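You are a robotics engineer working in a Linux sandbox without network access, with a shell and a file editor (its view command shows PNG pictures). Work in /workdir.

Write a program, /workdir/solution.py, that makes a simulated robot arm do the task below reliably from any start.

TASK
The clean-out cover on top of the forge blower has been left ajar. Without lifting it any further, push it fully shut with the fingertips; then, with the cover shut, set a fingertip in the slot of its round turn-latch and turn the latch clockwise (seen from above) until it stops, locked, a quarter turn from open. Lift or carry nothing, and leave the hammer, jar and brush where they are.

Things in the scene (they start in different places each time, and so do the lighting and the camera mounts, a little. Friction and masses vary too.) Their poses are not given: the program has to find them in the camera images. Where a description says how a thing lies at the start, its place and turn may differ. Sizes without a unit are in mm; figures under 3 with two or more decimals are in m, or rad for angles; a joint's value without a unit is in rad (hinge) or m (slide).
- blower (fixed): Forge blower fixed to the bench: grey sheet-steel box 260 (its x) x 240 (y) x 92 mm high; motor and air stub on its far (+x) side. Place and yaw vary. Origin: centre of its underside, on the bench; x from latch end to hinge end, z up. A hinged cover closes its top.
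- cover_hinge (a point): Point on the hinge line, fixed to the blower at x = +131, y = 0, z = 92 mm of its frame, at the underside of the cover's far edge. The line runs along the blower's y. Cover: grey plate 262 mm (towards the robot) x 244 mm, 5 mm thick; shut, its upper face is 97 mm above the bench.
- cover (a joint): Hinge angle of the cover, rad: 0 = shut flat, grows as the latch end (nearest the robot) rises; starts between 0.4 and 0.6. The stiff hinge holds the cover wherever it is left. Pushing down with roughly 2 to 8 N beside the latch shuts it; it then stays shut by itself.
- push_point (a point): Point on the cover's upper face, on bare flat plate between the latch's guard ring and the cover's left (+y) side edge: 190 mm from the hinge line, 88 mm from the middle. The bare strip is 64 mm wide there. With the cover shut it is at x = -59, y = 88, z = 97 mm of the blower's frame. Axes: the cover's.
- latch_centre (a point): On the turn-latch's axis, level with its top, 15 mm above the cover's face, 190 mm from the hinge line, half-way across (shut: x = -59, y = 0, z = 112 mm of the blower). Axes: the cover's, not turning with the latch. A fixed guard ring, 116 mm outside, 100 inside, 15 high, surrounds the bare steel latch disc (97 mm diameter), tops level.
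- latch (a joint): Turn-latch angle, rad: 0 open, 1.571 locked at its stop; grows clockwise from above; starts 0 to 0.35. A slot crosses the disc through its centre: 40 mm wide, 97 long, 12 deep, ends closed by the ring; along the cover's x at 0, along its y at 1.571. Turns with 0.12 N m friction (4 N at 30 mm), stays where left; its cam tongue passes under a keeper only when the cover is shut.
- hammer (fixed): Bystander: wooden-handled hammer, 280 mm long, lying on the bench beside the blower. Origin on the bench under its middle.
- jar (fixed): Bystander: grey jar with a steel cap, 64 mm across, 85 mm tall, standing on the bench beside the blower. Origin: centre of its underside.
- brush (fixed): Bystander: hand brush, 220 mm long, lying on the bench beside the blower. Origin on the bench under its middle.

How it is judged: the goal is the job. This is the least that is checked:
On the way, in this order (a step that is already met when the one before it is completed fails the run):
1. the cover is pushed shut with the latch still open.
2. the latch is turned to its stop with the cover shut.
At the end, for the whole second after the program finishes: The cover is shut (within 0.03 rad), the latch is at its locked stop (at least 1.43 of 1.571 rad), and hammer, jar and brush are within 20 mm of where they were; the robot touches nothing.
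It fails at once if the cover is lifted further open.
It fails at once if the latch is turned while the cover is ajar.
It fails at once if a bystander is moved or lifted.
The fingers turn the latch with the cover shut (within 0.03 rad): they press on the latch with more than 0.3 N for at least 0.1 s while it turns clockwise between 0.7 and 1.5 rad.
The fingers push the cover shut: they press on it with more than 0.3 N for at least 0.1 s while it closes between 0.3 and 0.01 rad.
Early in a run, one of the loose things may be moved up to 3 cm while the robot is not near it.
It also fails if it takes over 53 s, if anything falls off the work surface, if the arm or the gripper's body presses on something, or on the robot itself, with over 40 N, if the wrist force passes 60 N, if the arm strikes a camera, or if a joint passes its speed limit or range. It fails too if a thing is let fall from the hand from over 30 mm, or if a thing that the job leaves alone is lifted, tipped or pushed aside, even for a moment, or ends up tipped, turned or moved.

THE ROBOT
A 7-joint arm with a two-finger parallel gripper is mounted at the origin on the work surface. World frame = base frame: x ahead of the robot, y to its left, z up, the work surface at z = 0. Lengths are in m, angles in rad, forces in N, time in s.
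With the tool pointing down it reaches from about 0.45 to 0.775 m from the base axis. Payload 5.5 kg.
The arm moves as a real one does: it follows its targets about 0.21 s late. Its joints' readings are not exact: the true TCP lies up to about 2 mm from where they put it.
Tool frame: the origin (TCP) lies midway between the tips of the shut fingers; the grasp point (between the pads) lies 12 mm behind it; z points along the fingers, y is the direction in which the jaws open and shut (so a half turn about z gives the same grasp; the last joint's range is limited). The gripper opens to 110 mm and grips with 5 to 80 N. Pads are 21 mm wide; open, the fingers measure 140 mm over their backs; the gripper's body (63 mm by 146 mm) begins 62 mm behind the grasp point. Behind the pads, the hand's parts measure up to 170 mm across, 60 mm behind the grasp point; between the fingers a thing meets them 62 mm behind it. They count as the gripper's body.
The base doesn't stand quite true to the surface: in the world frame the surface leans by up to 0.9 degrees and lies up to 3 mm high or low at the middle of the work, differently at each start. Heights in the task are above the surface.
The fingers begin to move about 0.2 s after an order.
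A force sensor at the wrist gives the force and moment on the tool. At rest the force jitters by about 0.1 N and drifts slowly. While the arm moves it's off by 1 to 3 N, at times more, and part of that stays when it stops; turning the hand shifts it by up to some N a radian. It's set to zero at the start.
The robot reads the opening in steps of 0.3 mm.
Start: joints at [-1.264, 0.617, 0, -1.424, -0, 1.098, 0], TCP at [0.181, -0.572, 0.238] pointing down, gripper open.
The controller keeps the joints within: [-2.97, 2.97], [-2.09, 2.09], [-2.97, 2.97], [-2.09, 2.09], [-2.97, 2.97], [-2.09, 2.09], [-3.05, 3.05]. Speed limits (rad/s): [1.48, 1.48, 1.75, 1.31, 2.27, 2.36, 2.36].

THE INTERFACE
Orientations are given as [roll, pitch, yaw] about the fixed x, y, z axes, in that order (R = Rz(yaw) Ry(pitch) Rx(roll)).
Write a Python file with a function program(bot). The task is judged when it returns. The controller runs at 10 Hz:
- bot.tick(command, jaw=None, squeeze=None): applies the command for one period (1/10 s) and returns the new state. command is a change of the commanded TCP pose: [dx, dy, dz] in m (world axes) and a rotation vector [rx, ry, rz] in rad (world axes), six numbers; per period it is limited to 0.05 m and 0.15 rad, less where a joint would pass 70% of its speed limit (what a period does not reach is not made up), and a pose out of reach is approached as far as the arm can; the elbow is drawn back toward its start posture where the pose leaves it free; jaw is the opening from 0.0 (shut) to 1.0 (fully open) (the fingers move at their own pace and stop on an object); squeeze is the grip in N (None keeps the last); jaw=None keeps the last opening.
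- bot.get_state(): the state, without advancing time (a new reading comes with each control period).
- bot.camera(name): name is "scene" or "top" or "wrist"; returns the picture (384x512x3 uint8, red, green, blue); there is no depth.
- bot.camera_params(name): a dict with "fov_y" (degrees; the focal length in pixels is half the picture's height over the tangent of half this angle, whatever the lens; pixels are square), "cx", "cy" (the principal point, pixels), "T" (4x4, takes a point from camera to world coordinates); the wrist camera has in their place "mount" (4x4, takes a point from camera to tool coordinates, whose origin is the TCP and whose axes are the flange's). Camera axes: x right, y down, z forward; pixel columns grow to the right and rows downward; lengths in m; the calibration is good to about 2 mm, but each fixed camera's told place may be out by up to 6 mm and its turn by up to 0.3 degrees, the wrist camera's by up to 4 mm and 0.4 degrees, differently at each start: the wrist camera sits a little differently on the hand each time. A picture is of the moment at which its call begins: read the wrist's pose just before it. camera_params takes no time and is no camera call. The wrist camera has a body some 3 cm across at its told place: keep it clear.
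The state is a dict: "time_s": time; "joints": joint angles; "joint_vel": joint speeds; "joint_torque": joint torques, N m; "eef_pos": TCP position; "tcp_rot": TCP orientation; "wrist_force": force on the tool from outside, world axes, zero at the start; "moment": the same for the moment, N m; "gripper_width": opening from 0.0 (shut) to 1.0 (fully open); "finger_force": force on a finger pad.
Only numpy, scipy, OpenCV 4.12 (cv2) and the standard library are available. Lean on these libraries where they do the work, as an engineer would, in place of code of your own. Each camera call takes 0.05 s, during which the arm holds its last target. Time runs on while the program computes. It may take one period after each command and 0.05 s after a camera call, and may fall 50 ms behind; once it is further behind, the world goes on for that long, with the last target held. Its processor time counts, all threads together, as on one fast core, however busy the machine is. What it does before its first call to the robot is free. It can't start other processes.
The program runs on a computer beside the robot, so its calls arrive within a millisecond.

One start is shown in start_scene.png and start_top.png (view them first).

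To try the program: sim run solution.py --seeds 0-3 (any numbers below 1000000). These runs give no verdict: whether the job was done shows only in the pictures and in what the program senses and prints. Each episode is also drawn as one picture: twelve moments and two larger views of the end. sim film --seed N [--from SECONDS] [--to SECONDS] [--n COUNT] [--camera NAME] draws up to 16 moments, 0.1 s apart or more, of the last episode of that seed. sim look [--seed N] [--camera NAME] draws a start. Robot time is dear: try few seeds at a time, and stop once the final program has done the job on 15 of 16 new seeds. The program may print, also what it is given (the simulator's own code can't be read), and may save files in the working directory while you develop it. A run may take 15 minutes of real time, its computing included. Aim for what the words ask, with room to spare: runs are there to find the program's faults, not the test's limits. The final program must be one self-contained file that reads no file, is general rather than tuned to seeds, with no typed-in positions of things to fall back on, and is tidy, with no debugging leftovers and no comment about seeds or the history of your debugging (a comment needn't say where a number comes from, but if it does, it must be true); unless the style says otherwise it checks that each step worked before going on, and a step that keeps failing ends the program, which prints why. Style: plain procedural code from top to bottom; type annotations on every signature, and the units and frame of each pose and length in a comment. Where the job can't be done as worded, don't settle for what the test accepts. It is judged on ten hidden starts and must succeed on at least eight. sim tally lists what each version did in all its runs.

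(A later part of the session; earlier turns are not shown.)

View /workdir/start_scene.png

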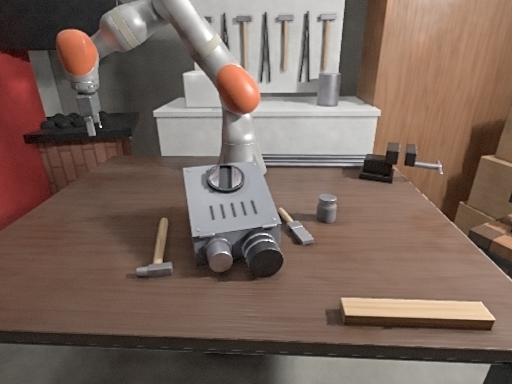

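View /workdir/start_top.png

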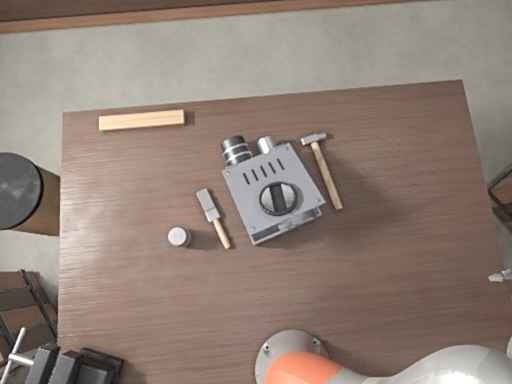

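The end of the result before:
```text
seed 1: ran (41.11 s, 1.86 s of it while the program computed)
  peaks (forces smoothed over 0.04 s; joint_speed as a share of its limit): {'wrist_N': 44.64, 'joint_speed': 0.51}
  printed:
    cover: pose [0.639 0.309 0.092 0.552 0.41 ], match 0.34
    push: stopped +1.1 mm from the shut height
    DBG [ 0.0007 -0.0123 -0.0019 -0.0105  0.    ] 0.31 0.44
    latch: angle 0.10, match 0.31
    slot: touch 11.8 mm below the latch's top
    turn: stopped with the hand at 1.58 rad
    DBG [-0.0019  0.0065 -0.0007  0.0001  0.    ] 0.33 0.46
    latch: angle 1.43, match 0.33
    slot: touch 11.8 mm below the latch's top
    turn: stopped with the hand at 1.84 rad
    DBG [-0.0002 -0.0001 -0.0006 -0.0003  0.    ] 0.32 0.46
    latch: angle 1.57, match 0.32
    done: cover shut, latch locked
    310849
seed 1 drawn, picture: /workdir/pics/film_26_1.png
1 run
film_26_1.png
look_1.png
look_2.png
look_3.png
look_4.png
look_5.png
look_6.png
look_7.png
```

```bash
cd /workdir; cat > show.py <<'E'
import pickle,sys,numpy as np,cv2
from scipy.spatial.transform import Rotation as R
np.set_printoptions(precision=1,suppress=True,linewidth=200)
log,pics=pickle.load(open(f'd/r_{sys.argv[1]}.pkl','rb'))
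for c,s in log:
    if float(sys.argv[2])<=s['time_s']<=float(sys.argv[3]):
        a=R.from_euler('xyz',s['tcp_rot']).apply([0,-1,0]); y=np.arctan2(a[1],a[0]); f=s['wrist_force']
        print('%.1f'%s['time_s'],c[:3]*1e3,'%.3f'%c[5],s['eef_pos']*1e3,'%.3f'%y,'F',R.from_euler('z',-y).apply(f),'Mz %.2f'%s['moment'][2],'%.3f'%abs(s['joint_vel']).max())
cv2.imwrite('m.png',np.hstack([p[1][:,:,::-1] for p in pics if p[0]=='wrist']))
E
python3 show.py 310849 0 32
```

View /workdir/pics/film_26_1.png

View /workdir/m.png

```text
1.1 [0. 0. 0.] 0.000 [ 181.2 -572.   237.5] -2.835 F [ 0.1  0.  -0.1] Mz -0.00 0.001
1.2 [0.  0.  0.4] 0.010 [ 181.2 -572.   237.5] -2.834 F [ 0. -0. -0.] Mz -0.01 0.019
1.3 [0.  0.  1.3] 0.029 [ 181.2 -572.   237.8] -2.829 F [-0.3  0.1  0.3] Mz -0.00 0.091
1.4 [0.  0.  2.2] 0.047 [ 181.2 -572.   238.5] -2.812 F [-1.2 -0.2 -0.6] Mz -0.00 0.212
1.5 [0. 0. 3.] 0.064 [ 181.2 -572.   239.9] -2.781 F [-0.4 -0.4  0.1] Mz -0.01 0.356
1.6 [0.  0.  3.7] 0.080 [ 181.2 -572.   242.1] -2.734 F [-0.4 -1.8 -0.7] Mz -0.02 0.505
1.7 [0.  0.  4.3] 0.094 [ 181.2 -572.   245. ] -2.670 F [-0.3 -1.  -0.8] Mz -0.01 0.650
1.8 [0.  0.  4.8] 0.105 [ 181.3 -572.   248.7] -2.591 F [-1.6 -0.7  1.7] Mz -0.02 0.782
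1.9 [0.  0.  5.3] 0.114 [ 181.3 -572.   252.9] -2.500 F [-4.  -0.5 -0.8] Mz -0.04 0.895
2.0 [0.  0.  5.5] 0.120 [ 181.3 -572.   257.6] -2.397 F [-2.2 -0.9  0.1] Mz -0.04 0.987
2.1 [0.  0.  5.7] 0.123 [ 181.3 -572.   262.8] -2.285 F [-4.4 -1.4 -0.6] Mz -0.05 1.058
2.2 [0.  0.  5.7] 0.123 [ 181.3 -572.   268.2] -2.168 F [-5.4  0.9 -1. ] Mz -0.06 1.103
2.3 [0.  0.  5.5] 0.120 [ 181.3 -572.   273.7] -2.048 F [-4.8 -0.1  0.4] Mz -0.07 1.122
2.4 [0.  0.  5.3] 0.114 [ 181.3 -572.   279.3] -1.928 F [-3.5  0.1  0.1] Mz -0.07 1.113
2.5 [0.  0.  4.8] 0.105 [ 181.3 -572.   284.7] -1.811 F [-5.5  0.4  0.2] Mz -0.08 1.078
2.6 [0.  0.  4.3] 0.094 [ 181.3 -572.   289.8] -1.700 F [-5.8  1.9  0.7] Mz -0.09 1.013
2.7 [0.  0.  3.7] 0.080 [ 181.3 -572.   294.6] -1.597 F [-5.3  1.1  1.9] Mz -0.11 0.928
2.8 [0. 0. 3.] 0.064 [ 181.3 -572.   298.8] -1.506 F [-5.7  2.5  0.2] Mz -0.10 0.816
2.9 [0.  0.  2.2] 0.047 [ 181.2 -572.   302.5] -1.428 F [-5.9  1.7  0.7] Mz -0.10 0.684
3.0 [0.  0.  1.3] 0.029 [ 181.2 -572.   305.4] -1.365 F [-5.7  2.5 -0.2] Mz -0.11 0.537
3.1 [0.  0.  0.4] 0.010 [ 181.3 -572.   307.5] -1.319 F [-6.5  3.1  0.3] Mz -0.11 0.375
3.2 [0. 0. 0.] 0.000 [ 181.2 -572.   308.8] -1.290 F [-6.8  3.3 -0.5] Mz -0.12 0.224
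3.3 [0. 0. 0.] 0.000 [ 181.2 -572.   309.5] -1.276 F [-6.6  2.8 -0.2] Mz -0.11 0.125
3.4 [0. 0. 0.] 0.000 [ 181.2 -572.   309.8] -1.269 F [-6.5  3.2  0.4] Mz -0.10 0.078
3.5 [0. 0. 0.] 0.000 [ 181.2 -572.   309.9] -1.266 F [-6.7  3.  -0.3] Mz -0.12 0.080
3.6 [0. 0. 0.] 0.000 [ 181.2 -572.   309.9] -1.265 F [-6.7  3.5 -0.3] Mz -0.12 0.077
3.7 [0. 0. 0.] 0.000 [ 181.2 -572.   310. ] -1.264 F [-6.7  3.4 -0.1] Mz -0.13 0.077
3.8 [0. 0. 0.] 0.000 [ 181.2 -572.   310. ] -1.264 F [-6.7  3.3 -0.2] Mz -0.12 0.075
3.9 [0. 0. 0.] 0.000 [ 181.2 -572.   310. ] -1.264 F [-6.7  3.3 -0.2] Mz -0.12 0.072
4.0 [0. 0. 0.] 0.000 [ 181.2 -572.   310. ] -1.264 F [-6.8  3.3 -0.1] Mz -0.12 0.070
4.1 [0. 0. 0.] 0.000 [ 181.2 -572.   310. ] -1.264 F [-6.8  3.3 -0.1] Mz -0.12 0.068
4.2 [2.7 1.  0. ] 0.005 [ 181.4 -571.9  310. ] -1.264 F [-6.7  3.  -0.2] Mz -0.12 0.061
4.3 [7.9 3.1 0. ] 0.014 [ 182.7 -571.4  310. ] -1.261 F [-6.5  2.4  0.3] Mz -0.12 0.082
4.4 [13.   5.4  0. ] 0.023 [ 187.2 -569.7  310. ] -1.254 F [-6.2  1.7  0.4] Mz -0.12 0.137
4.5 [17.7  8.   0. ] 0.032 [ 195.8 -566.2  310. ] -1.238 F [-6.2  3.1  1. ] Mz -0.12 0.204
4.6 [22. 11.  0.] 0.040 [ 208.9 -560.6  310. ] -1.215 F [-5.5  3.5  0.2] Mz -0.12 0.276
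4.7 [25.8 14.3  0. ] 0.048 [ 226.5 -552.5  310. ] -1.183 F [-6.1  3.6  0.2] Mz -0.12 0.347
4.8 [28.8 18.1  0. ] 0.056 [ 248.3 -541.4  310. ] -1.143 F [-6.8  3.5  0. ] Mz -0.13 0.417
4.9 [31.  22.2  0. ] 0.063 [ 273.8 -527.   310. ] -1.095 F [-6.   2.2  0.5] Mz -0.12 0.484
5.0 [32.3 26.6  0. ] 0.070 [ 302.2 -508.9  310. ] -1.040 F [-6.9  2.1  0.2] Mz -0.14 0.548
5.1 [32.5 31.1  0. ] 0.075 [ 332.8 -486.7  310. ] -0.977 F [-4.8  3.7  0.8] Mz -0.14 0.602
5.2 [31.8 35.7  0. ] 0.080 [ 364.7 -460.1  309.9] -0.908 F [-6.8  6.6 -2.2] Mz -0.13 0.653
5.3 [30.  39.9  0. ] 0.084 [ 396.7 -429.1  309.9] -0.834 F [-5.5  2.6 -0.3] Mz -0.13 0.696
5.4 [27.2 43.8  0. ] 0.087 [ 428.  -393.7  309.9] -0.755 F [-5.   6.4 -1.4] Mz -0.13 0.728
5.5 [23.6 47.1  0. ] 0.090 [ 457.1 -354.6  309.9] -0.672 F [-3.5  7.   1.7] Mz -0.13 0.747
5.6 [19.3 49.5  0. ] 0.091 [ 483.1 -312.5  309.9] -0.585 F [-3.7  8.6 -0.8] Mz -0.13 0.753
5.7 [14.6 51.1  0. ] 0.092 [ 505.3 -267.9  309.9] -0.496 F [-6.4  8.5 -0.8] Mz -0.13 0.758
5.8 [ 9.7 51.6  0. ] 0.091 [ 523.4 -221.4  309.9] -0.406 F [-4.3  8.2  0.1] Mz -0.13 0.760
5.9 [ 4.7 51.2  0. ] 0.090 [ 537.1 -173.4  309.9] -0.315 F [-5.   7.8 -1.4] Mz -0.13 0.761
6.0 [ 0.1 49.8  0. ] 0.087 [ 546.3 -124.2  309.9] -0.225 F [-3.7  6.8  1.4] Mz -0.12 0.762
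6.1 [-4.1 47.5  0. ] 0.084 [551.  -74.7 309.9] -0.136 F [-2.5 10.9  0.8] Mz -0.12 0.759
6.2 [-7.7 44.5  0. ] 0.080 [551.2 -25.8 309.9] -0.049 F [-4.2 11.7  1.7] Mz -0.12 0.741
6.3 [-10.4  40.9   0. ] 0.075 [547.3  21.  309.9] 0.035 F [-5.   9.9 -1.7] Mz -0.11 0.716
6.4 [-12.4  36.8   0. ] 0.070 [539.8  65.1 309.9] 0.115 F [-1.5 10.6 -0.1] Mz -0.11 0.681
6.5 [-13.4  32.4   0. ] 0.063 [529.7 105.6 310. ] 0.190 F [-2.6 11.7  0.1] Mz -0.11 0.642
6.6 [-13.6  27.9   0. ] 0.056 [517.6 142.  310. ] 0.260 F [-3.3  9.7  0.1] Mz -0.10 0.597
6.7 [-13.   23.4   0. ] 0.048 [504.5 174.2 310. ] 0.324 F [-2.8  8.8  1.8] Mz -0.10 0.544
6.8 [-11.6  18.9   0. ] 0.040 [491.2 202.  310. ] 0.380 F [-1.4 12.3 -2.6] Mz -0.10 0.489
6.9 [-9.7 14.5  0. ] 0.032 [478.5 225.2 310. ] 0.429 F [-2.5 12.3  0.7] Mz -0.10 0.433
7.0 [-7.3 10.3  0. ] 0.023 [467.1 243.9 310. ] 0.469 F [-0.5 11.3 -0.2] Mz -0.09 0.370
7.1 [-4.5  6.1  0. ] 0.014 [457.5 258.4 310. ] 0.502 F [-1.  12.5  0.6] Mz -0.09 0.303
7.2 [-1.5  2.   0. ] 0.005 [450.4 268.6 310. ] 0.525 F [-2.1 10.6 -0.6] Mz -0.10 0.237
7.3 [0. 0. 0.] 0.000 [445.9 274.8 310. ] 0.539 F [-2.3 11.   0.4] Mz -0.08 0.178
7.4 [0. 0. 0.] 0.000 [443.6 277.9 310. ] 0.546 F [-1.3 10.7  0.8] Mz -0.09 0.140
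7.5 [0. 0. 0.] 0.000 [442.6 279.3 310. ] 0.549 F [-1.7 10.3  0.4] Mz -0.09 0.145
7.6 [0. 0. 0.] 0.000 [442.1 279.8 310. ] 0.551 F [-1.5 10.1  0.3] Mz -0.08 0.143
7.7 [0. 0. 0.] 0.000 [441.9 280.1 310. ] 0.551 F [-1.3  9.8  0.6] Mz -0.08 0.142
7.8 [0. 0. 0.] 0.000 [441.8 280.2 310. ] 0.551 F [-1.2 10.   0.4] Mz -0.07 0.136
7.9 [0. 0. 0.] 0.000 [441.8 280.2 310. ] 0.552 F [-1.2  9.8  0.4] Mz -0.07 0.132
8.0 [0. 0. 0.] 0.000 [441.8 280.2 310. ] 0.552 F [-1.2  9.8  0.4] Mz -0.07 0.127
8.1 [0. 0. 0.] 0.000 [441.8 280.2 310. ] 0.552 F [-1.1  9.8  0.4] Mz -0.07 0.121
8.2 [0. 0. 0.] 0.000 [441.8 280.3 310. ] 0.552 F [-1.2  9.8  0.4] Mz -0.08 0.115
8.3 [0.7 2.  0. ] -0.000 [441.8 280.4 310. ] 0.552 F [-1.4  9.5  0.4] Mz -0.08 0.113
8.4 [1.7 4.8 0. ] -0.000 [442.2 281.4 310. ] 0.552 F [-1.7  9.7  0.1] Mz -0.07 0.106
8.5 [1.6 4.8 0. ] -0.000 [443.1 284.  310. ] 0.551 F [-1.5 10.2 -0.1] Mz -0.07 0.114
8.6 [0.7 2.  0. ] -0.000 [444.4 287.6 310. ] 0.552 F [-1.4 10.4  0.4] Mz -0.08 0.115
8.7 [0. 0. 0.] 0.000 [445.4 290.6 310. ] 0.552 F [-1.1  9.9 -0.1] Mz -0.08 0.098
8.8 [0. 0. 0.] 0.000 [446.  292.4 310. ] 0.552 F [-1.2  9.7  0.4] Mz -0.09 0.095
8.9 [0. 0. 0.] 0.000 [446.2 293.2 310. ] 0.552 F [-1.5 10.2  0.2] Mz -0.08 0.091
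9.0 [0. 0. 0.] 0.000 [446.3 293.5 310. ] 0.552 F [-1.3  9.9  0.2] Mz -0.09 0.089
9.1 [0. 0. 0.] 0.000 [446.4 293.7 310. ] 0.552 F [-1.3 10.   0.4] Mz -0.07 0.084
9.2 [0. 0. 0.] 0.000 [446.4 293.8 310. ] 0.552 F [-1.3 10.   0.4] Mz -0.08 0.083
9.3 [0. 0. 0.] 0.000 [446.4 293.8 310. ] 0.552 F [-1.4  9.9  0.3] Mz -0.06 0.078
9.4 [0. 0. 0.] 0.000 [446.4 293.8 310. ] 0.552 F [-1.4 10.   0.4] Mz -0.07 0.075
9.5 [0. 0. 0.] 0.000 [446.4 293.8 310. ] 0.552 F [-1.3  9.9  0.3] Mz -0.08 0.072
9.6 [0. 0. 0.] 0.000 [446.4 293.8 310. ] 0.552 F [-1.3  9.9  0.3] Mz -0.08 0.070
9.7 [ 0.5  0.3 -3.2] 0.000 [446.5 293.8 309.8] 0.552 F [-1.3  9.8  1. ] Mz -0.08 0.068
9.8 [ 1.4  0.9 -9.1] 0.000 [446.8 294.  308.2] 0.552 F [-1.6  9.6  1.8] Mz -0.08 0.068
9.9 [  2.2   1.4 -14. ] 0.000 [447.6 294.6 303.1] 0.552 F [-1.6  9.9  0.9] Mz -0.09 0.141
10.0 [  2.7   1.7 -17.2] 0.000 [449.2 295.5 293.8] 0.552 F [-0.5  9.1  1.9] Mz -0.08 0.219
10.1 [  2.9   1.8 -18.3] 0.000 [451.3 296.8 280.5] 0.552 F [-0.9  8.5  2. ] Mz -0.08 0.278
10.2 [  2.7   1.7 -17.2] 0.000 [453.8 298.4 264.9] 0.552 F [-1.2  9.6  2. ] Mz -0.08 0.302
10.3 [  2.2   1.3 -14. ] 0.000 [456.4 300.  248.4] 0.552 F [-0.9  8.2  0.5] Mz -0.07 0.290
10.4 [ 1.4  0.9 -9.1] 0.000 [458.8 301.4 233. ] 0.552 F [-1.5  9.9  1. ] Mz -0.08 0.249
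10.5 [ 0.5  0.3 -3.2] 0.000 [460.6 302.6 220.6] 0.552 F [-1.6  9.6 -1.7] Mz -0.08 0.177
10.6 [0. 0. 0.] 0.000 [461.8 303.3 212.4] 0.552 F [-1.3  9.4 -1.2] Mz -0.08 0.103
10.7 [0. 0. 0.] 0.000 [462.4 303.6 208.2] 0.552 F [-1.  10.  -0.4] Mz -0.08 0.051
10.8 [0. 0. 0.] 0.000 [462.7 303.8 206.3] 0.552 F [-1.2 10.3  0.4] Mz -0.07 0.042
10.9 [0. 0. 0.] 0.000 [462.8 303.9 205.5] 0.552 F [-0.9 10.   0.5] Mz -0.07 0.038
11.0 [0. 0. 0.] 0.000 [462.9 303.9 205.2] 0.552 F [-1.2  9.8  0.4] Mz -0.06 0.039
11.1 [0. 0. 0.] 0.000 [462.9 303.9 205. ] 0.552 F [-1.   9.9  0.2] Mz -0.07 0.036
11.2 [0. 0. 0.] 0.000 [462.9 304.  205. ] 0.552 F [-1.  10.   0.2] Mz -0.07 0.036
11.3 [0. 0. 0.] 0.000 [462.9 304.  204.9] 0.552 F [-1.1  9.9  0.2] Mz -0.08 0.033
11.4 [0. 0. 0.] 0.000 [462.9 304.  204.9] 0.552 F [-1.1  9.7  0.3] Mz -0.07 0.034
11.5 [0. 0. 0.] 0.000 [462.9 304.  204.9] 0.552 F [-1.1  9.9  0.3] Mz -0.08 0.032
11.6 [-2.1 -1.3 -3.4] 0.000 [462.8 303.9 204.7] 0.552 F [-1.   9.6  0.7] Mz -0.08 0.030
11.7 [-2.  -1.2 -3.4] 0.000 [462.  303.4 203.3] 0.552 F [-1.   9.4  0.7] Mz -0.07 0.069
11.8 [-2.  -1.2 -3.5] 0.000 [460.5 302.5 200.8] 0.552 F [-1.4  9.8  1.2] Mz -0.08 0.092
11.9 [-1.9 -1.2 -3.5] 0.000 [458.7 301.4 197.7] 0.552 F [-1.1  9.3  0.6] Mz -0.08 0.099
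12.0 [-1.8 -1.1 -3.6] 0.000 [456.9 300.3 194.4] 0.552 F [-0.7  9.6  0.3] Mz -0.08 0.102
12.1 [-1.8 -1.1 -3.6] 0.000 [455.  299.1 190.9] 0.552 F [-0.7 10.2  0.1] Mz -0.07 0.104
12.2 [-1.7 -1.  -3.7] 0.000 [453.2 298.  187.4] 0.552 F [-1.2 10.3  0.9] Mz -0.07 0.105
12.3 [-1.6 -1.  -3.7] 0.000 [451.5 296.9 183.8] 0.552 F [-1.   9.2  0.2] Mz -0.08 0.103
12.4 [-1.5 -1.  -3.8] 0.000 [449.9 295.9 180.1] 0.552 F [-0.4  9.7  2.8] Mz -0.09 0.103
12.5 [-1.5 -0.9 -3.8] 0.000 [448.3 295.  176.4] 0.552 F [-0.2 10.5  2.8] Mz -0.10 0.105
12.6 [-1.4 -0.9 -3.8] 0.000 [446.8 294.1 172.7] 0.552 F [ 0.6 10.5  2.4] Mz -0.11 0.102
12.7 [-1.3 -0.8 -3.9] 0.000 [445.3 293.2 168.9] 0.552 F [ 0.  10.5  2.6] Mz -0.12 0.103
12.8 [-1.3 -0.8 -3.9] 0.000 [443.9 292.3 165. ] 0.552 F [ 1.1 10.6  2.1] Mz -0.11 0.100
12.9 [-1.2 -0.7 -3.9] 0.000 [442.6 291.5 161.1] 0.552 F [ 1.4 10.6  2.2] Mz -0.12 0.098
13.0 [-1.1 -0.7 -4. ] 0.000 [441.3 290.7 157.2] 0.552 F [ 0.3 10.8  2.5] Mz -0.12 0.097
13.1 [-1.  -0.6 -4. ] 0.000 [440.1 290.  153.3] 0.552 F [ 1.  11.3  2.6] Mz -0.12 0.095
13.2 [-1.  -0.6 -4. ] 0.000 [439.  289.3 149.3] 0.552 F [ 1.2 10.5  2. ] Mz -0.11 0.098
13.3 [-0.9 -0.5 -4.1] 0.000 [438.  288.7 145.3] 0.552 F [0.8 9.9 1.5] Mz -0.11 0.094
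13.4 [-0.8 -0.5 -4.1] 0.000 [437.  288.1 141.3] 0.552 F [-0.6 10.4  1.7] Mz -0.11 0.094
13.5 [-0.7 -0.5 -4.1] 0.000 [436.1 287.5 137.2] 0.552 F [-0.  10.8  2. ] Mz -0.12 0.093
13.6 [-0.7 -0.4 -4.1] 0.000 [435.3 287.  133.2] 0.552 F [ 0.1 10.5  1.8] Mz -0.11 0.092
13.7 [-0.6 -0.4 -4.1] 0.000 [434.6 286.6 129.1] 0.552 F [ 0.1 10.3  2.6] Mz -0.11 0.091
13.8 [-0.5 -0.3 -4.1] 0.000 [433.9 286.2 125. ] 0.552 F [ 0.2 10.7  1.5] Mz -0.11 0.087
13.9 [-0.4 -0.3 -4.2] 0.000 [433.3 285.8 120.9] 0.552 F [-0.1 11.4  2.1] Mz -0.11 0.090
14.0 [-0.2 -0.1 -2.2] 0.000 [432.8 285.5 116.8] 0.552 F [-0.1 10.4  2.4] Mz -0.11 0.078
14.1 [-0.1 -0.  -0.8] 0.000 [432.5 285.3 113.6] 0.552 F [ 0.2 10.7  2. ] Mz -0.10 0.052
14.2 [-0.1 -0.  -0.8] 0.000 [432.2 285.1 111.5] 0.552 F [ 0.1 10.6  2.5] Mz -0.08 0.035
14.3 [-0.1 -0.  -0.8] 0.000 [432.1 285.1 110.1] 0.552 F [-0.1 10.7  2.3] Mz -0.09 0.025
14.4 [-0.1 -0.  -0.8] 0.000 [432. 285. 109.] 0.552 F [-0.1 10.8  1.7] Mz -0.10 0.018
14.5 [-0.1 -0.  -0.8] 0.000 [432.  285.  108.2] 0.552 F [ 0.1 10.8  2. ] Mz -0.09 0.017
14.6 [-0.  -0.  -0.8] 0.000 [431.9 284.9 107.4] 0.552 F [ 0.2 10.7  2.2] Mz -0.10 0.017
14.7 [-0.  -0.  -0.8] 0.000 [431.9 284.9 106.6] 0.552 F [-0.  10.4  2.3] Mz -0.09 0.015
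14.8 [-0.  -0.  -0.8] 0.000 [431.8 284.9 105.8] 0.552 F [ 0.2 10.6  2.4] Mz -0.10 0.016
14.9 [-0.  -0.  -0.8] 0.000 [431.8 284.8 105.1] 0.552 F [-0.2 10.6  1.9] Mz -0.10 0.016
15.0 [-0.  -0.  -0.8] 0.000 [431.7 284.8 104.3] 0.552 F [ 0.  10.4  2.2] Mz -0.10 0.013
15.1 [-0.  -0.  -0.8] 0.000 [431.7 284.8 103.5] 0.552 F [-0.2 10.3  2.3] Mz -0.10 0.016
15.2 [-0.  -0.  -0.8] 0.000 [431.6 284.8 102.8] 0.552 F [ 0.  10.4  2. ] Mz -0.09 0.015
15.3 [-0.  -0.  -0.8] 0.000 [431.6 284.7 102. ] 0.552 F [-0.1 10.2  1.7] Mz -0.09 0.014
15.4 [-0.  -0.  -0.8] 0.000 [431.6 284.8 101.4] 0.552 F [-1.4 10.3 16.3] Mz -0.09 0.007
15.5 [0. 0. 0.] 0.000 [431.7 284.8 101.1] 0.552 F [-4.4 10.3 32.2] Mz -0.09 0.007
15.6 [0. 0. 0.] 0.000 [431.7 284.8 101. ] 0.552 F [-6.3 10.3 40.8] Mz -0.10 0.005
15.7 [0. 0. 0.] 0.000 [431.7 284.8 100.9] 0.552 F [-7.  10.4 44.6] Mz -0.09 0.006
15.8 [ 0.  0. 10.] 0.000 [431.6 284.8 101.3] 0.552 F [-3.3 10.2 17.8] Mz -0.10 0.021
15.9 [ 0.  0. 10.] 0.000 [431.4 284.6 104.6] 0.552 F [-0.9  9.3 -0.7] Mz -0.09 0.108
16.0 [ 0.  0. 10.] 0.000 [431.4 284.6 111.7] 0.552 F [-1.5  9.7 -0.9] Mz -0.08 0.149
16.1 [ 0.  0. 10.] 0.000 [431.5 284.6 120.5] 0.552 F [-2.2 10.1 -0.3] Mz -0.08 0.172
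16.2 [0. 0. 0.] 0.000 [431.5 284.6 129.4] 0.552 F [-0.5 11.   0.8] Mz -0.08 0.138
16.3 [0. 0. 0.] 0.000 [431.5 284.7 135. ] 0.552 F [-1.5 10.1  1.1] Mz -0.08 0.072
16.4 [0. 0. 0.] 0.000 [431.5 284.6 137.7] 0.552 F [-1.3 10.   0.7] Mz -0.08 0.033
16.5 [0. 0. 0.] 0.000 [431.4 284.6 138.8] 0.552 F [-1.5 10.   0.3] Mz -0.07 0.014
16.6 [ 1.9 -2.4  1.4] 0.000 [431.6 284.4 139.4] 0.552 F [-1.1 10.   0.2] Mz -0.08 0.016
16.7 [ 5.5 -7.1  4.2] 0.000 [432.5 283.1 140.4] 0.552 F [-1.  11.4  0.1] Mz -0.08 0.055
16.8 [  8.4 -11.3   6.6] 0.000 [435.6 279.2 142.8] 0.552 F [-0.5 10.9 -1.2] Mz -0.09 0.122
16.9 [ 10.1 -14.6   8.3] 0.000 [441.3 271.8 147.2] 0.552 F [-0.7 10.7  1.2] Mz -0.09 0.201
17.0 [ 10.7 -16.7   9.2] 0.000 [449.3 260.9 153.5] 0.552 F [-1.2 10.7 -0.2] Mz -0.09 0.275
17.1 [ 10.1 -17.1   9.2] 0.000 [458.8 247.2 161.2] 0.552 F [-1.3 11.2 -0.5] Mz -0.08 0.328
17.2 [  8.5 -15.8   8.3] 0.000 [468.6 231.7 169.6] 0.552 F [-1.9  9.  -1.3] Mz -0.09 0.358
17.3 [  6.4 -12.8   6.6] 0.000 [477.9 216.  178.1] 0.552 F [-2.7  8.6 -2.1] Mz -0.07 0.355
17.4 [ 3.9 -8.3  4.2] 0.000 [485.7 201.6 185.6] 0.551 F [-2.4  9.1  0.9] Mz -0.07 0.311
17.5 [ 1.3 -2.9  1.4] 0.000 [491.6 190.  191.5] 0.551 F [-1.1  9.8  0.7] Mz -0.09 0.228
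17.6 [0. 0. 0.] 0.000 [495.2 182.4 195.4] 0.551 F [-3.   9.4  0.2] Mz -0.07 0.133
17.7 [0. 0. 0.] 0.000 [497.  178.5 197.4] 0.551 F [-1.8 10.5  0.2] Mz -0.08 0.064
17.8 [0. 0. 0.] 0.000 [497.8 176.8 198.3] 0.551 F [-1.7 10.1  0.3] Mz -0.07 0.027
17.9 [0. 0. 0.] 0.000 [498.1 176.  198.6] 0.552 F [-1.6 10.   0.1] Mz -0.07 0.012
18.5 [ 0.1  1.3 -2.8] -0.004 [498.4 175.6 198.7] 0.551 F [-2.3  9.9  0.5] Mz -0.07 0.012
18.6 [ 0.2  3.6 -8. ] -0.012 [498.5 176.2 197.3] 0.549 F [-2.7  9.7  1. ] Mz -0.08 0.061
18.7 [  0.2   5.4 -12. ] -0.018 [498.6 178.3 192.8] 0.542 F [-2.5  9.2  0.8] Mz -0.07 0.136
18.8 [  0.1   6.4 -14.1] -0.021 [498.8 181.9 184.7] 0.530 F [-2.2  9.8  1.6] Mz -0.08 0.208
18.9 [  0.1   6.5 -14.1] -0.021 [499.  187.  173.8] 0.514 F [-2.3 10.3  1.5] Mz -0.07 0.254
19.0 [ -0.    5.5 -12. ] -0.018 [499.1 192.8 161.2] 0.495 F [-2.3 10.1 -0.2] Mz -0.08 0.268
19.1 [-0.   3.7 -8. ] -0.012 [499.1 198.4 148.8] 0.477 F [-3.2 10.  -1.1] Mz -0.09 0.244
19.2 [-0.   1.3 -2.8] -0.004 [499.  203.1 138.4] 0.461 F [-4.   9.6 -1.3] Mz -0.09 0.181
19.3 [0. 0. 0.] 0.000 [498.9 206.3 131.5] 0.451 F [-2.2  9.3 -1. ] Mz -0.08 0.107
19.4 [0. 0. 0.] 0.000 [498.8 207.9 127.9] 0.446 F [-2.3  9.8 -0.7] Mz -0.09 0.055
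19.5 [0. 0. 0.] 0.000 [498.8 208.7 126.3] 0.443 F [-2.4  9.5 -0.2] Mz -0.09 0.028
19.6 [0. 0. 0.] 0.000 [498.8 208.9 125.6] 0.442 F [-2.6  9.6 -0.2] Mz -0.08 0.015
19.7 [0. 0. 0.] 0.000 [498.8 209.1 125.3] 0.441 F [-2.9  9.8  0.2] Mz -0.09 0.009
19.8 [ 0.  0. -2.] 0.000 [498.9 209.1 125. ] 0.441 F [-2.6  9.5  0.3] Mz -0.09 0.011
19.9 [ 0.  0. -2.] 0.000 [498.9 209.2 124.1] 0.441 F [-2.8  9.5  0. ] Mz -0.09 0.023
20.0 [ 0.  0. -2.] 0.000 [498.9 209.2 122.7] 0.441 F [-2.6  9.8  0.3] Mz -0.08 0.032
20.1 [ 0.  0. -2.] 0.000 [498.9 209.2 120.9] 0.441 F [-3.3 10.2  0.3] Mz -0.08 0.038
20.2 [ 0.   0.  -0.9] 0.000 [498.8 209.2 119.1] 0.441 F [-2.7 10.2  0.3] Mz -0.08 0.035
20.3 [ 0.   0.  -0.9] 0.000 [498.8 209.2 117.6] 0.441 F [-2.4 10.   0. ] Mz -0.09 0.027
20.4 [ 0.   0.  -0.9] 0.000 [498.8 209.2 116.4] 0.441 F [-2.7 10.  -0. ] Mz -0.10 0.021
20.5 [ 0.   0.  -0.9] 0.000 [498.8 209.2 115.3] 0.441 F [-2.3  9.7 -0.5] Mz -0.09 0.017
20.6 [ 0.   0.  -0.9] -0.000 [498.8 209.2 114.4] 0.441 F [-2.7  9.6  0.1] Mz -0.09 0.019
20.7 [ 0.   0.  -0.9] 0.000 [498.8 209.2 113.5] 0.441 F [-2.9  9.5  0.1] Mz -0.08 0.018
20.8 [ 0.   0.  -0.9] 0.000 [498.8 209.2 112.6] 0.441 F [-2.8  9.6  0.1] Mz -0.09 0.020
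20.9 [ 0.   0.  -0.9] 0.000 [498.8 209.2 111.7] 0.441 F [-2.9  9.4  0.1] Mz -0.08 0.018
21.0 [ 0.   0.  -0.9] 0.000 [498.8 209.2 110.8] 0.441 F [-2.8  9.8 -0. ] Mz -0.09 0.018
21.1 [ 0.   0.  -0.9] 0.000 [498.8 209.2 109.9] 0.441 F [-2.8  9.7  0.1] Mz -0.08 0.018
21.2 [ 0.   0.  -0.9] 0.000 [498.8 209.2 109. ] 0.441 F [-2.5  9.7 -0.2] Mz -0.09 0.019
21.3 [ 0.   0.  -0.9] 0.000 [498.8 209.2 108.1] 0.441 F [-2.6  9.9 -0.1] Mz -0.09 0.018
21.4 [ 0.   0.  -0.9] 0.000 [498.8 209.2 107.2] 0.441 F [-2.6  9.7 -0. ] Mz -0.08 0.017
21.5 [ 0.   0.  -0.9] 0.000 [498.8 209.2 106.3] 0.441 F [-2.7  9.9  0.3] Mz -0.09 0.018
21.6 [ 0.   0.  -0.9] 0.000 [498.8 209.2 105.4] 0.441 F [-2.8  9.7  0.2] Mz -0.08 0.018
21.7 [ 0.   0.  -0.9] 0.000 [498.8 209.2 104.5] 0.441 F [-2.5  9.9  0.4] Mz -0.09 0.017
21.8 [ 0.   0.  -0.9] 0.000 [498.8 209.2 103.6] 0.441 F [-2.6  9.8  0.3] Mz -0.09 0.018
21.9 [ 0.   0.  -0.9] 0.000 [498.8 209.2 102.7] 0.441 F [-2.6  9.9  0.6] Mz -0.08 0.017
22.0 [ 0.   0.  -0.9] 0.000 [498.8 209.2 101.8] 0.441 F [-2.7  9.9  0.1] Mz -0.09 0.018
22.1 [ 0.   0.  -0.9] 0.000 [498.9 209.2 101.2] 0.441 F [-9.3  9.9 28.3] Mz -0.07 0.007
22.2 [0. 0. 5.] 0.000 [498.9 209.2 101.1] 0.441 F [-12.   10.2  35.7] Mz -0.08 0.007
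22.3 [0. 0. 0.] 0.000 [498.9 209.2 101.9] 0.441 F [-2.2  9.8 -0. ] Mz -0.08 0.017
22.4 [0. 0. 0.] 0.000 [498.9 209.2 102.9] 0.441 F [-2.7  9.7  0.2] Mz -0.09 0.017
22.5 [0. 0. 0.] 0.000 [498.9 209.2 103.5] 0.441 F [-2.5  9.6  0.2] Mz -0.09 0.010
22.6 [ 0.5 -1.1  0. ] -0.050 [498.9 209.1 103.8] 0.438 F [-2.3  9.9  0.3] Mz -0.09 0.088
22.7 [ 0.4 -1.1  0. ] -0.050 [499.1 208.6 104. ] 0.417 F [-2.9  9.3  0.6] Mz -0.09 0.235
22.8 [ 0.4 -1.1  0. ] -0.050 [499.4 207.8 104. ] 0.380 F [-2.9  9.7  0.8] Mz -0.09 0.321
22.9 [ 0.3 -1.2  0. ] -0.050 [499.7 206.8 104. ] 0.337 F [-2.2  9.9  0.5] Mz -0.10 0.361
23.0 [ 0.3 -1.2  0. ] -0.050 [500.1 205.8 104. ] 0.289 F [-2.7 10.   0.8] Mz -0.10 0.384
23.1 [ 0.2 -1.2  0. ] -0.050 [500.4 204.7 104. ] 0.241 F [-2.7 13.2 -0.5] Mz -0.06 0.393
23.2 [ 0.1 -1.2  0. ] -0.050 [500.6 203.7 104. ] 0.191 F [-3.7 12.8 -0.5] Mz -0.06 0.400
23.3 [ 0.1 -1.2  0. ] -0.050 [500.7 202.6 104. ] 0.141 F [-5.3 13.8  0.1] Mz -0.07 0.403
23.4 [ 0.  -1.2  0. ] -0.050 [500.8 201.4 104. ] 0.092 F [-7.4 13.4  1.1] Mz -0.08 0.407
23.5 [-0.  -1.2  0. ] -0.050 [500.8 200.2 104. ] 0.042 F [-8.4 14.4  1.2] Mz -0.10 0.409
23.6 [-0.1 -1.2  0. ] -0.050 [500.7 199.1 104. ] -0.008 F [-10.4  14.9   1.1] Mz -0.10 0.412
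23.7 [-0.2 -1.2  0. ] -0.050 [500.6 198.  104. ] -0.058 F [-12.2  14.8   2.1] Mz -0.11 0.414
23.8 [-0.2 -1.2  0. ] -0.050 [500.4 196.8 104. ] -0.108 F [-12.6  15.2   1.9] Mz -0.11 0.416
23.9 [-0.3 -1.2  0. ] -0.050 [500.2 195.7 104. ] -0.158 F [-13.4  15.2   1.4] Mz -0.13 0.420
24.0 [-0.3 -1.2  0. ] -0.050 [500.  194.5 104. ] -0.208 F [-12.7  15.7   0.7] Mz -0.13 0.421
24.1 [-0.4 -1.1  0. ] -0.050 [499.8 193.4 104. ] -0.258 F [-13.3  15.   -0. ] Mz -0.14 0.424
24.2 [-0.4 -1.1  0. ] -0.050 [499.5 192.2 104. ] -0.308 F [-13.5  14.2   0.8] Mz -0.14 0.424
24.3 [-0.5 -1.1  0. ] -0.050 [499.2 191.1 104. ] -0.358 F [-12.8  14.1   1.1] Mz -0.14 0.428
24.4 [-0.6 -1.1  0. ] -0.050 [498.8 190.  104. ] -0.408 F [-12.7  13.2  -0.3] Mz -0.14 0.431
24.5 [-0.6 -1.   0. ] -0.050 [498.3 188.9 104. ] -0.458 F [-12.4  13.3   0.5] Mz -0.13 0.431
24.6 [-0.7 -1.   0. ] -0.050 [497.8 187.9 104. ] -0.508 F [-13.7  12.9  -0.2] Mz -0.14 0.435
24.7 [-0.7 -1.   0. ] -0.050 [497.2 186.8 104.1] -0.558 F [-13.6  13.4  -0.6] Mz -0.13 0.436
24.8 [-0.8 -0.9  0. ] -0.050 [496.6 185.8 104.1] -0.608 F [-12.4  13.8  -1.1] Mz -0.13 0.440
24.9 [-0.8 -0.9  0. ] -0.050 [495.9 184.9 104.1] -0.658 F [-12.6  12.4   0.3] Mz -0.13 0.443
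25.0 [-0.8 -0.8  0. ] -0.050 [495.2 183.9 104.1] -0.708 F [-12.7  12.   -0.9] Mz -0.13 0.444
25.1 [-0.9 -0.8  0. ] -0.050 [494.5 183.1 104.1] -0.758 F [-12.9  11.5   0.2] Mz -0.13 0.445
25.2 [-0.9 -0.8  0. ] -0.050 [493.7 182.2 104.1] -0.808 F [-12.7  11.9   0.4] Mz -0.13 0.447
25.3 [-1.  -0.7  0. ] -0.050 [492.8 181.4 104.1] -0.858 F [-12.7  11.1   0.3] Mz -0.12 0.450
25.4 [-1.  -0.7  0. ] -0.050 [491.9 180.6 104.1] -0.908 F [-13.   10.8  -0.3] Mz -0.12 0.452
25.5 [-0.6 -0.4  0. ] -0.031 [491.  179.9 104.2] -0.957 F [-12.6  10.    0. ] Mz -0.11 0.420
25.6 [-0.3 -0.2  0. ] -0.015 [490.3 179.4 104.2] -0.998 F [-12.5  10.   -0.3] Mz -0.12 0.336
25.7 [0. 0. 0.] 0.000 [489.7 179.  104.2] -1.026 F [-12.4   9.7   0. ] Mz -0.13 0.229
25.8 [0. 0. 0.] 0.000 [489.4 178.8 104.2] -1.042 F [-12.3   9.6  -0.1] Mz -0.12 0.141
25.9 [ 2.2  1.3 -0. ] 0.000 [489.4 178.7 104.2] -1.049 F [-11.7   8.7   0.4] Mz -0.14 0.096
26.0 [ 2.2  1.3 -0. ] 0.000 [490.1 178.8 104.1] -1.052 F [-6.6  4.2  0.3] Mz -0.14 0.076
26.1 [0. 0. 0.] 0.000 [491.5 179.5 104.1] -1.054 F [-6.1  5.2  0.1] Mz -0.12 0.067
26.2 [0. 0. 0.] 0.000 [492.4 180.1 104. ] -1.054 F [-6.5  4.2 -0.3] Mz -0.13 0.068
26.3 [0. 0. 0.] 0.000 [492.9 180.4 104. ] -1.055 F [-6.7  4.5 -0.2] Mz -0.12 0.065
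26.4 [0. 0. 0.] 0.000 [493.1 180.5 104. ] -1.055 F [-6.8  4.4 -0.2] Mz -0.13 0.064
26.5 [0. 0. 0.] 0.000 [493.2 180.5 104. ] -1.055 F [-6.8  4.3 -0.1] Mz -0.13 0.061
26.6 [0. 0. 0.] 0.000 [493.3 180.6 104. ] -1.055 F [-6.7  4.2 -0.3] Mz -0.13 0.060
26.7 [0. 0. 0.] 0.000 [493.3 180.6 104. ] -1.055 F [-6.7  4.3 -0.1] Mz -0.13 0.058
26.8 [0. 0. 0.] 0.000 [493.3 180.6 104. ] -1.055 F [-6.7  4.2 -0.1] Mz -0.13 0.057
26.9 [0. 0. 0.] 0.000 [493.3 180.6 104. ] -1.055 F [-6.7  4.3 -0.1] Mz -0.13 0.052
27.0 [0. 0. 0.] 0.000 [493.3 180.6 104.1] -1.055 F [-6.7  4.2 -0.1] Mz -0.13 0.052
27.1 [ 0.  0. 10.] 0.000 [493.2 180.6 104.6] -1.055 F [-7.3  4.3 -0.9] Mz -0.12 0.053
27.2 [ 0.  0. 10.] 0.000 [493.2 180.6 108.8] -1.055 F [-6.5  4.6 -0.5] Mz -0.12 0.117
27.3 [ 0.  0. 10.] 0.000 [493.3 180.6 116.1] -1.055 F [-6.7  4.1  0.2] Mz -0.12 0.162
27.4 [0. 0. 0.] 0.000 [493.4 180.7 124.3] -1.055 F [-6.7  3.9  0.5] Mz -0.14 0.137
27.5 [0. 0. 0.] 0.000 [493.4 180.7 129.6] -1.055 F [-7.2  3.9 -0.1] Mz -0.13 0.073
27.6 [0. 0. 0.] 0.000 [493.4 180.6 132.1] -1.055 F [-6.5  4.4  0.4] Mz -0.13 0.042
27.7 [0. 0. 0.] 0.000 [493.3 180.6 133.2] -1.055 F [-6.6  4.1 -0. ] Mz -0.13 0.042
27.8 [0. 0. 0.] 0.000 [493.3 180.6 133.7] -1.055 F [-6.8  4.1  0.1] Mz -0.12 0.042
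27.9 [0. 0. 0.] 0.000 [493.3 180.6 133.9] -1.055 F [-6.8  4.3  0. ] Mz -0.13 0.042
28.0 [0. 0. 0.] 0.000 [493.3 180.6 134. ] -1.055 F [-6.9  4.3  0.1] Mz -0.12 0.039
28.1 [0. 0. 0.] 0.000 [493.3 180.6 134. ] -1.055 F [-6.9  4.4  0. ] Mz -0.13 0.038
28.2 [0. 0. 0.] 0.000 [493.3 180.6 134. ] -1.055 F [-6.8  4.4  0. ] Mz -0.13 0.036
28.3 [0. 0. 0.] 0.000 [493.3 180.6 134. ] -1.055 F [-6.9  4.3  0. ] Mz -0.12 0.036
28.4 [-1.9 -0.   2.4] 0.001 [493.1 180.6 134.2] -1.055 F [-6.4  4.7 -0.4] Mz -0.13 0.033
28.5 [-5.5 -0.1  6.9] 0.003 [492.1 180.5 135.5] -1.054 F [-6.3  4.9 -0.5] Mz -0.13 0.075
28.6 [-8.2 -0.2 10.4] 0.004 [489.  180.5 139.4] -1.053 F [-5.7  4.7 -0.5] Mz -0.12 0.165
28.7 [-9.7 -0.4 12.2] 0.005 [483.6 180.4 146.4] -1.050 F [-6.1  4.8 -0.2] Mz -0.13 0.255
28.8 [-9.6 -0.5 12.2] 0.005 [476.1 180.2 156.1] -1.046 F [-6.7  4.8  0.7] Mz -0.13 0.316
28.9 [-8.2 -0.5 10.4] 0.004 [467.6 179.9 167.1] -1.042 F [-6.5  4.9  1.1] Mz -0.13 0.335
29.0 [-5.4 -0.4  6.9] 0.003 [459.2 179.5 177.8] -1.038 F [-6.3  3.6  0.8] Mz -0.13 0.304
29.1 [-1.9 -0.1  2.4] 0.001 [452.1 179.1 186.7] -1.034 F [-6.6  4.4 -0.1] Mz -0.13 0.227
29.2 [0. 0. 0.] 0.000 [447.4 178.8 192.6] -1.032 F [-7.3  4.   0.4] Mz -0.13 0.132
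29.3 [0. 0. 0.] 0.000 [444.9 178.5 195.7] -1.031 F [-7.2  4.  -0. ] Mz -0.13 0.062
29.4 [0. 0. 0.] 0.000 [443.7 178.4 197.1] -1.030 F [-6.8  4.4  0.2] Mz -0.13 0.028
29.5 [0. 0. 0.] 0.000 [443.2 178.4 197.6] -1.030 F [-6.8  4.4  0.2] Mz -0.13 0.018
29.6 [0. 0. 0.] 0.000 [443.  178.4 197.9] -1.030 F [-6.7  4.6  0.1] Mz -0.13 0.014
29.9 [ 1.8  0.4 -2.8] 0.005 [443.  178.4 197.9] -1.029 F [-6.6  4.   0.4] Mz -0.13 0.017
30.0 [ 5.1  1.  -7.9] 0.015 [444.  178.6 196.4] -1.026 F [-6.8  4.5  0.8] Mz -0.14 0.076
30.1 [  7.7   1.4 -11.8] 0.023 [446.9 179.1 192. ] -1.018 F [-7.4  3.5  1.1] Mz -0.13 0.173
30.2 [  9.1   1.6 -14. ] 0.027 [452.1 180.2 184.2] -1.002 F [-7.3  4.4  0.6] Mz -0.14 0.272
30.3 [  9.1   1.6 -14. ] 0.027 [459.3 181.5 173.4] -0.981 F [-6.7  5.5  0.4] Mz -0.13 0.338
30.4 [  7.7   1.3 -11.8] 0.023 [467.4 182.9 161. ] -0.957 F [-6.4  5.8 -0.9] Mz -0.14 0.357
30.5 [ 5.2  0.8 -7.9] 0.015 [475.4 184.3 148.8] -0.934 F [-6.2  4.  -0.6] Mz -0.13 0.324
30.6 [ 1.8  0.3 -2.8] 0.005 [481.9 185.4 138.5] -0.914 F [-5.9  5.3  0.8] Mz -0.13 0.242
30.7 [0. 0. 0.] 0.000 [486.3 186.1 131.6] -0.901 F [-7.4  5.3 -0.3] Mz -0.13 0.144
30.8 [0. 0. 0.] 0.000 [488.5 186.4 127.9] -0.894 F [-6.2  4.7 -0.1] Mz -0.13 0.068
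30.9 [0. 0. 0.] 0.000 [489.6 186.6 126.3] -0.891 F [-6.1  5.4 -0.3] Mz -0.13 0.029
31.0 [0. 0. 0.] 0.000 [490.  186.7 125.6] -0.890 F [-6.5  5.  -0.3] Mz -0.13 0.014
31.1 [ 0.  0. -2.] 0.000 [490.2 186.7 125.2] -0.889 F [-6.7  5.3 -0.1] Mz -0.14 0.013
31.2 [ 0.  0. -2.] 0.000 [490.3 186.8 124.2] -0.889 F [-7.   5.   0.5] Mz -0.13 0.025
31.3 [ 0.  0. -2.] 0.000 [490.4 186.8 122.7] -0.889 F [-6.9  5.1  0.2] Mz -0.14 0.032
31.4 [ 0.  0. -2.] 0.000 [490.4 186.8 120.9] -0.889 F [-6.6  4.9  0.7] Mz -0.14 0.039
31.5 [ 0.   0.  -0.9] 0.000 [490.4 186.8 119.1] -0.889 F [-6.9  5.1  0.2] Mz -0.14 0.035
31.6 [ 0.   0.  -0.9] 0.000 [490.4 186.8 117.6] -0.889 F [-6.9  5.1 -0.2] Mz -0.14 0.026
31.7 [ 0.   0.  -0.9] 0.000 [490.4 186.8 116.4] -0.889 F [-7.   4.7  0.2] Mz -0.13 0.022
31.8 [ 0.   0.  -0.9] 0.000 [490.4 186.8 115.4] -0.889 F [-7.1  4.8  0.3] Mz -0.13 0.020
31.9 [ 0.   0.  -0.9] -0.000 [490.4 186.8 114.4] -0.889 F [-6.9  5.1  0. ] Mz -0.14 0.018
```

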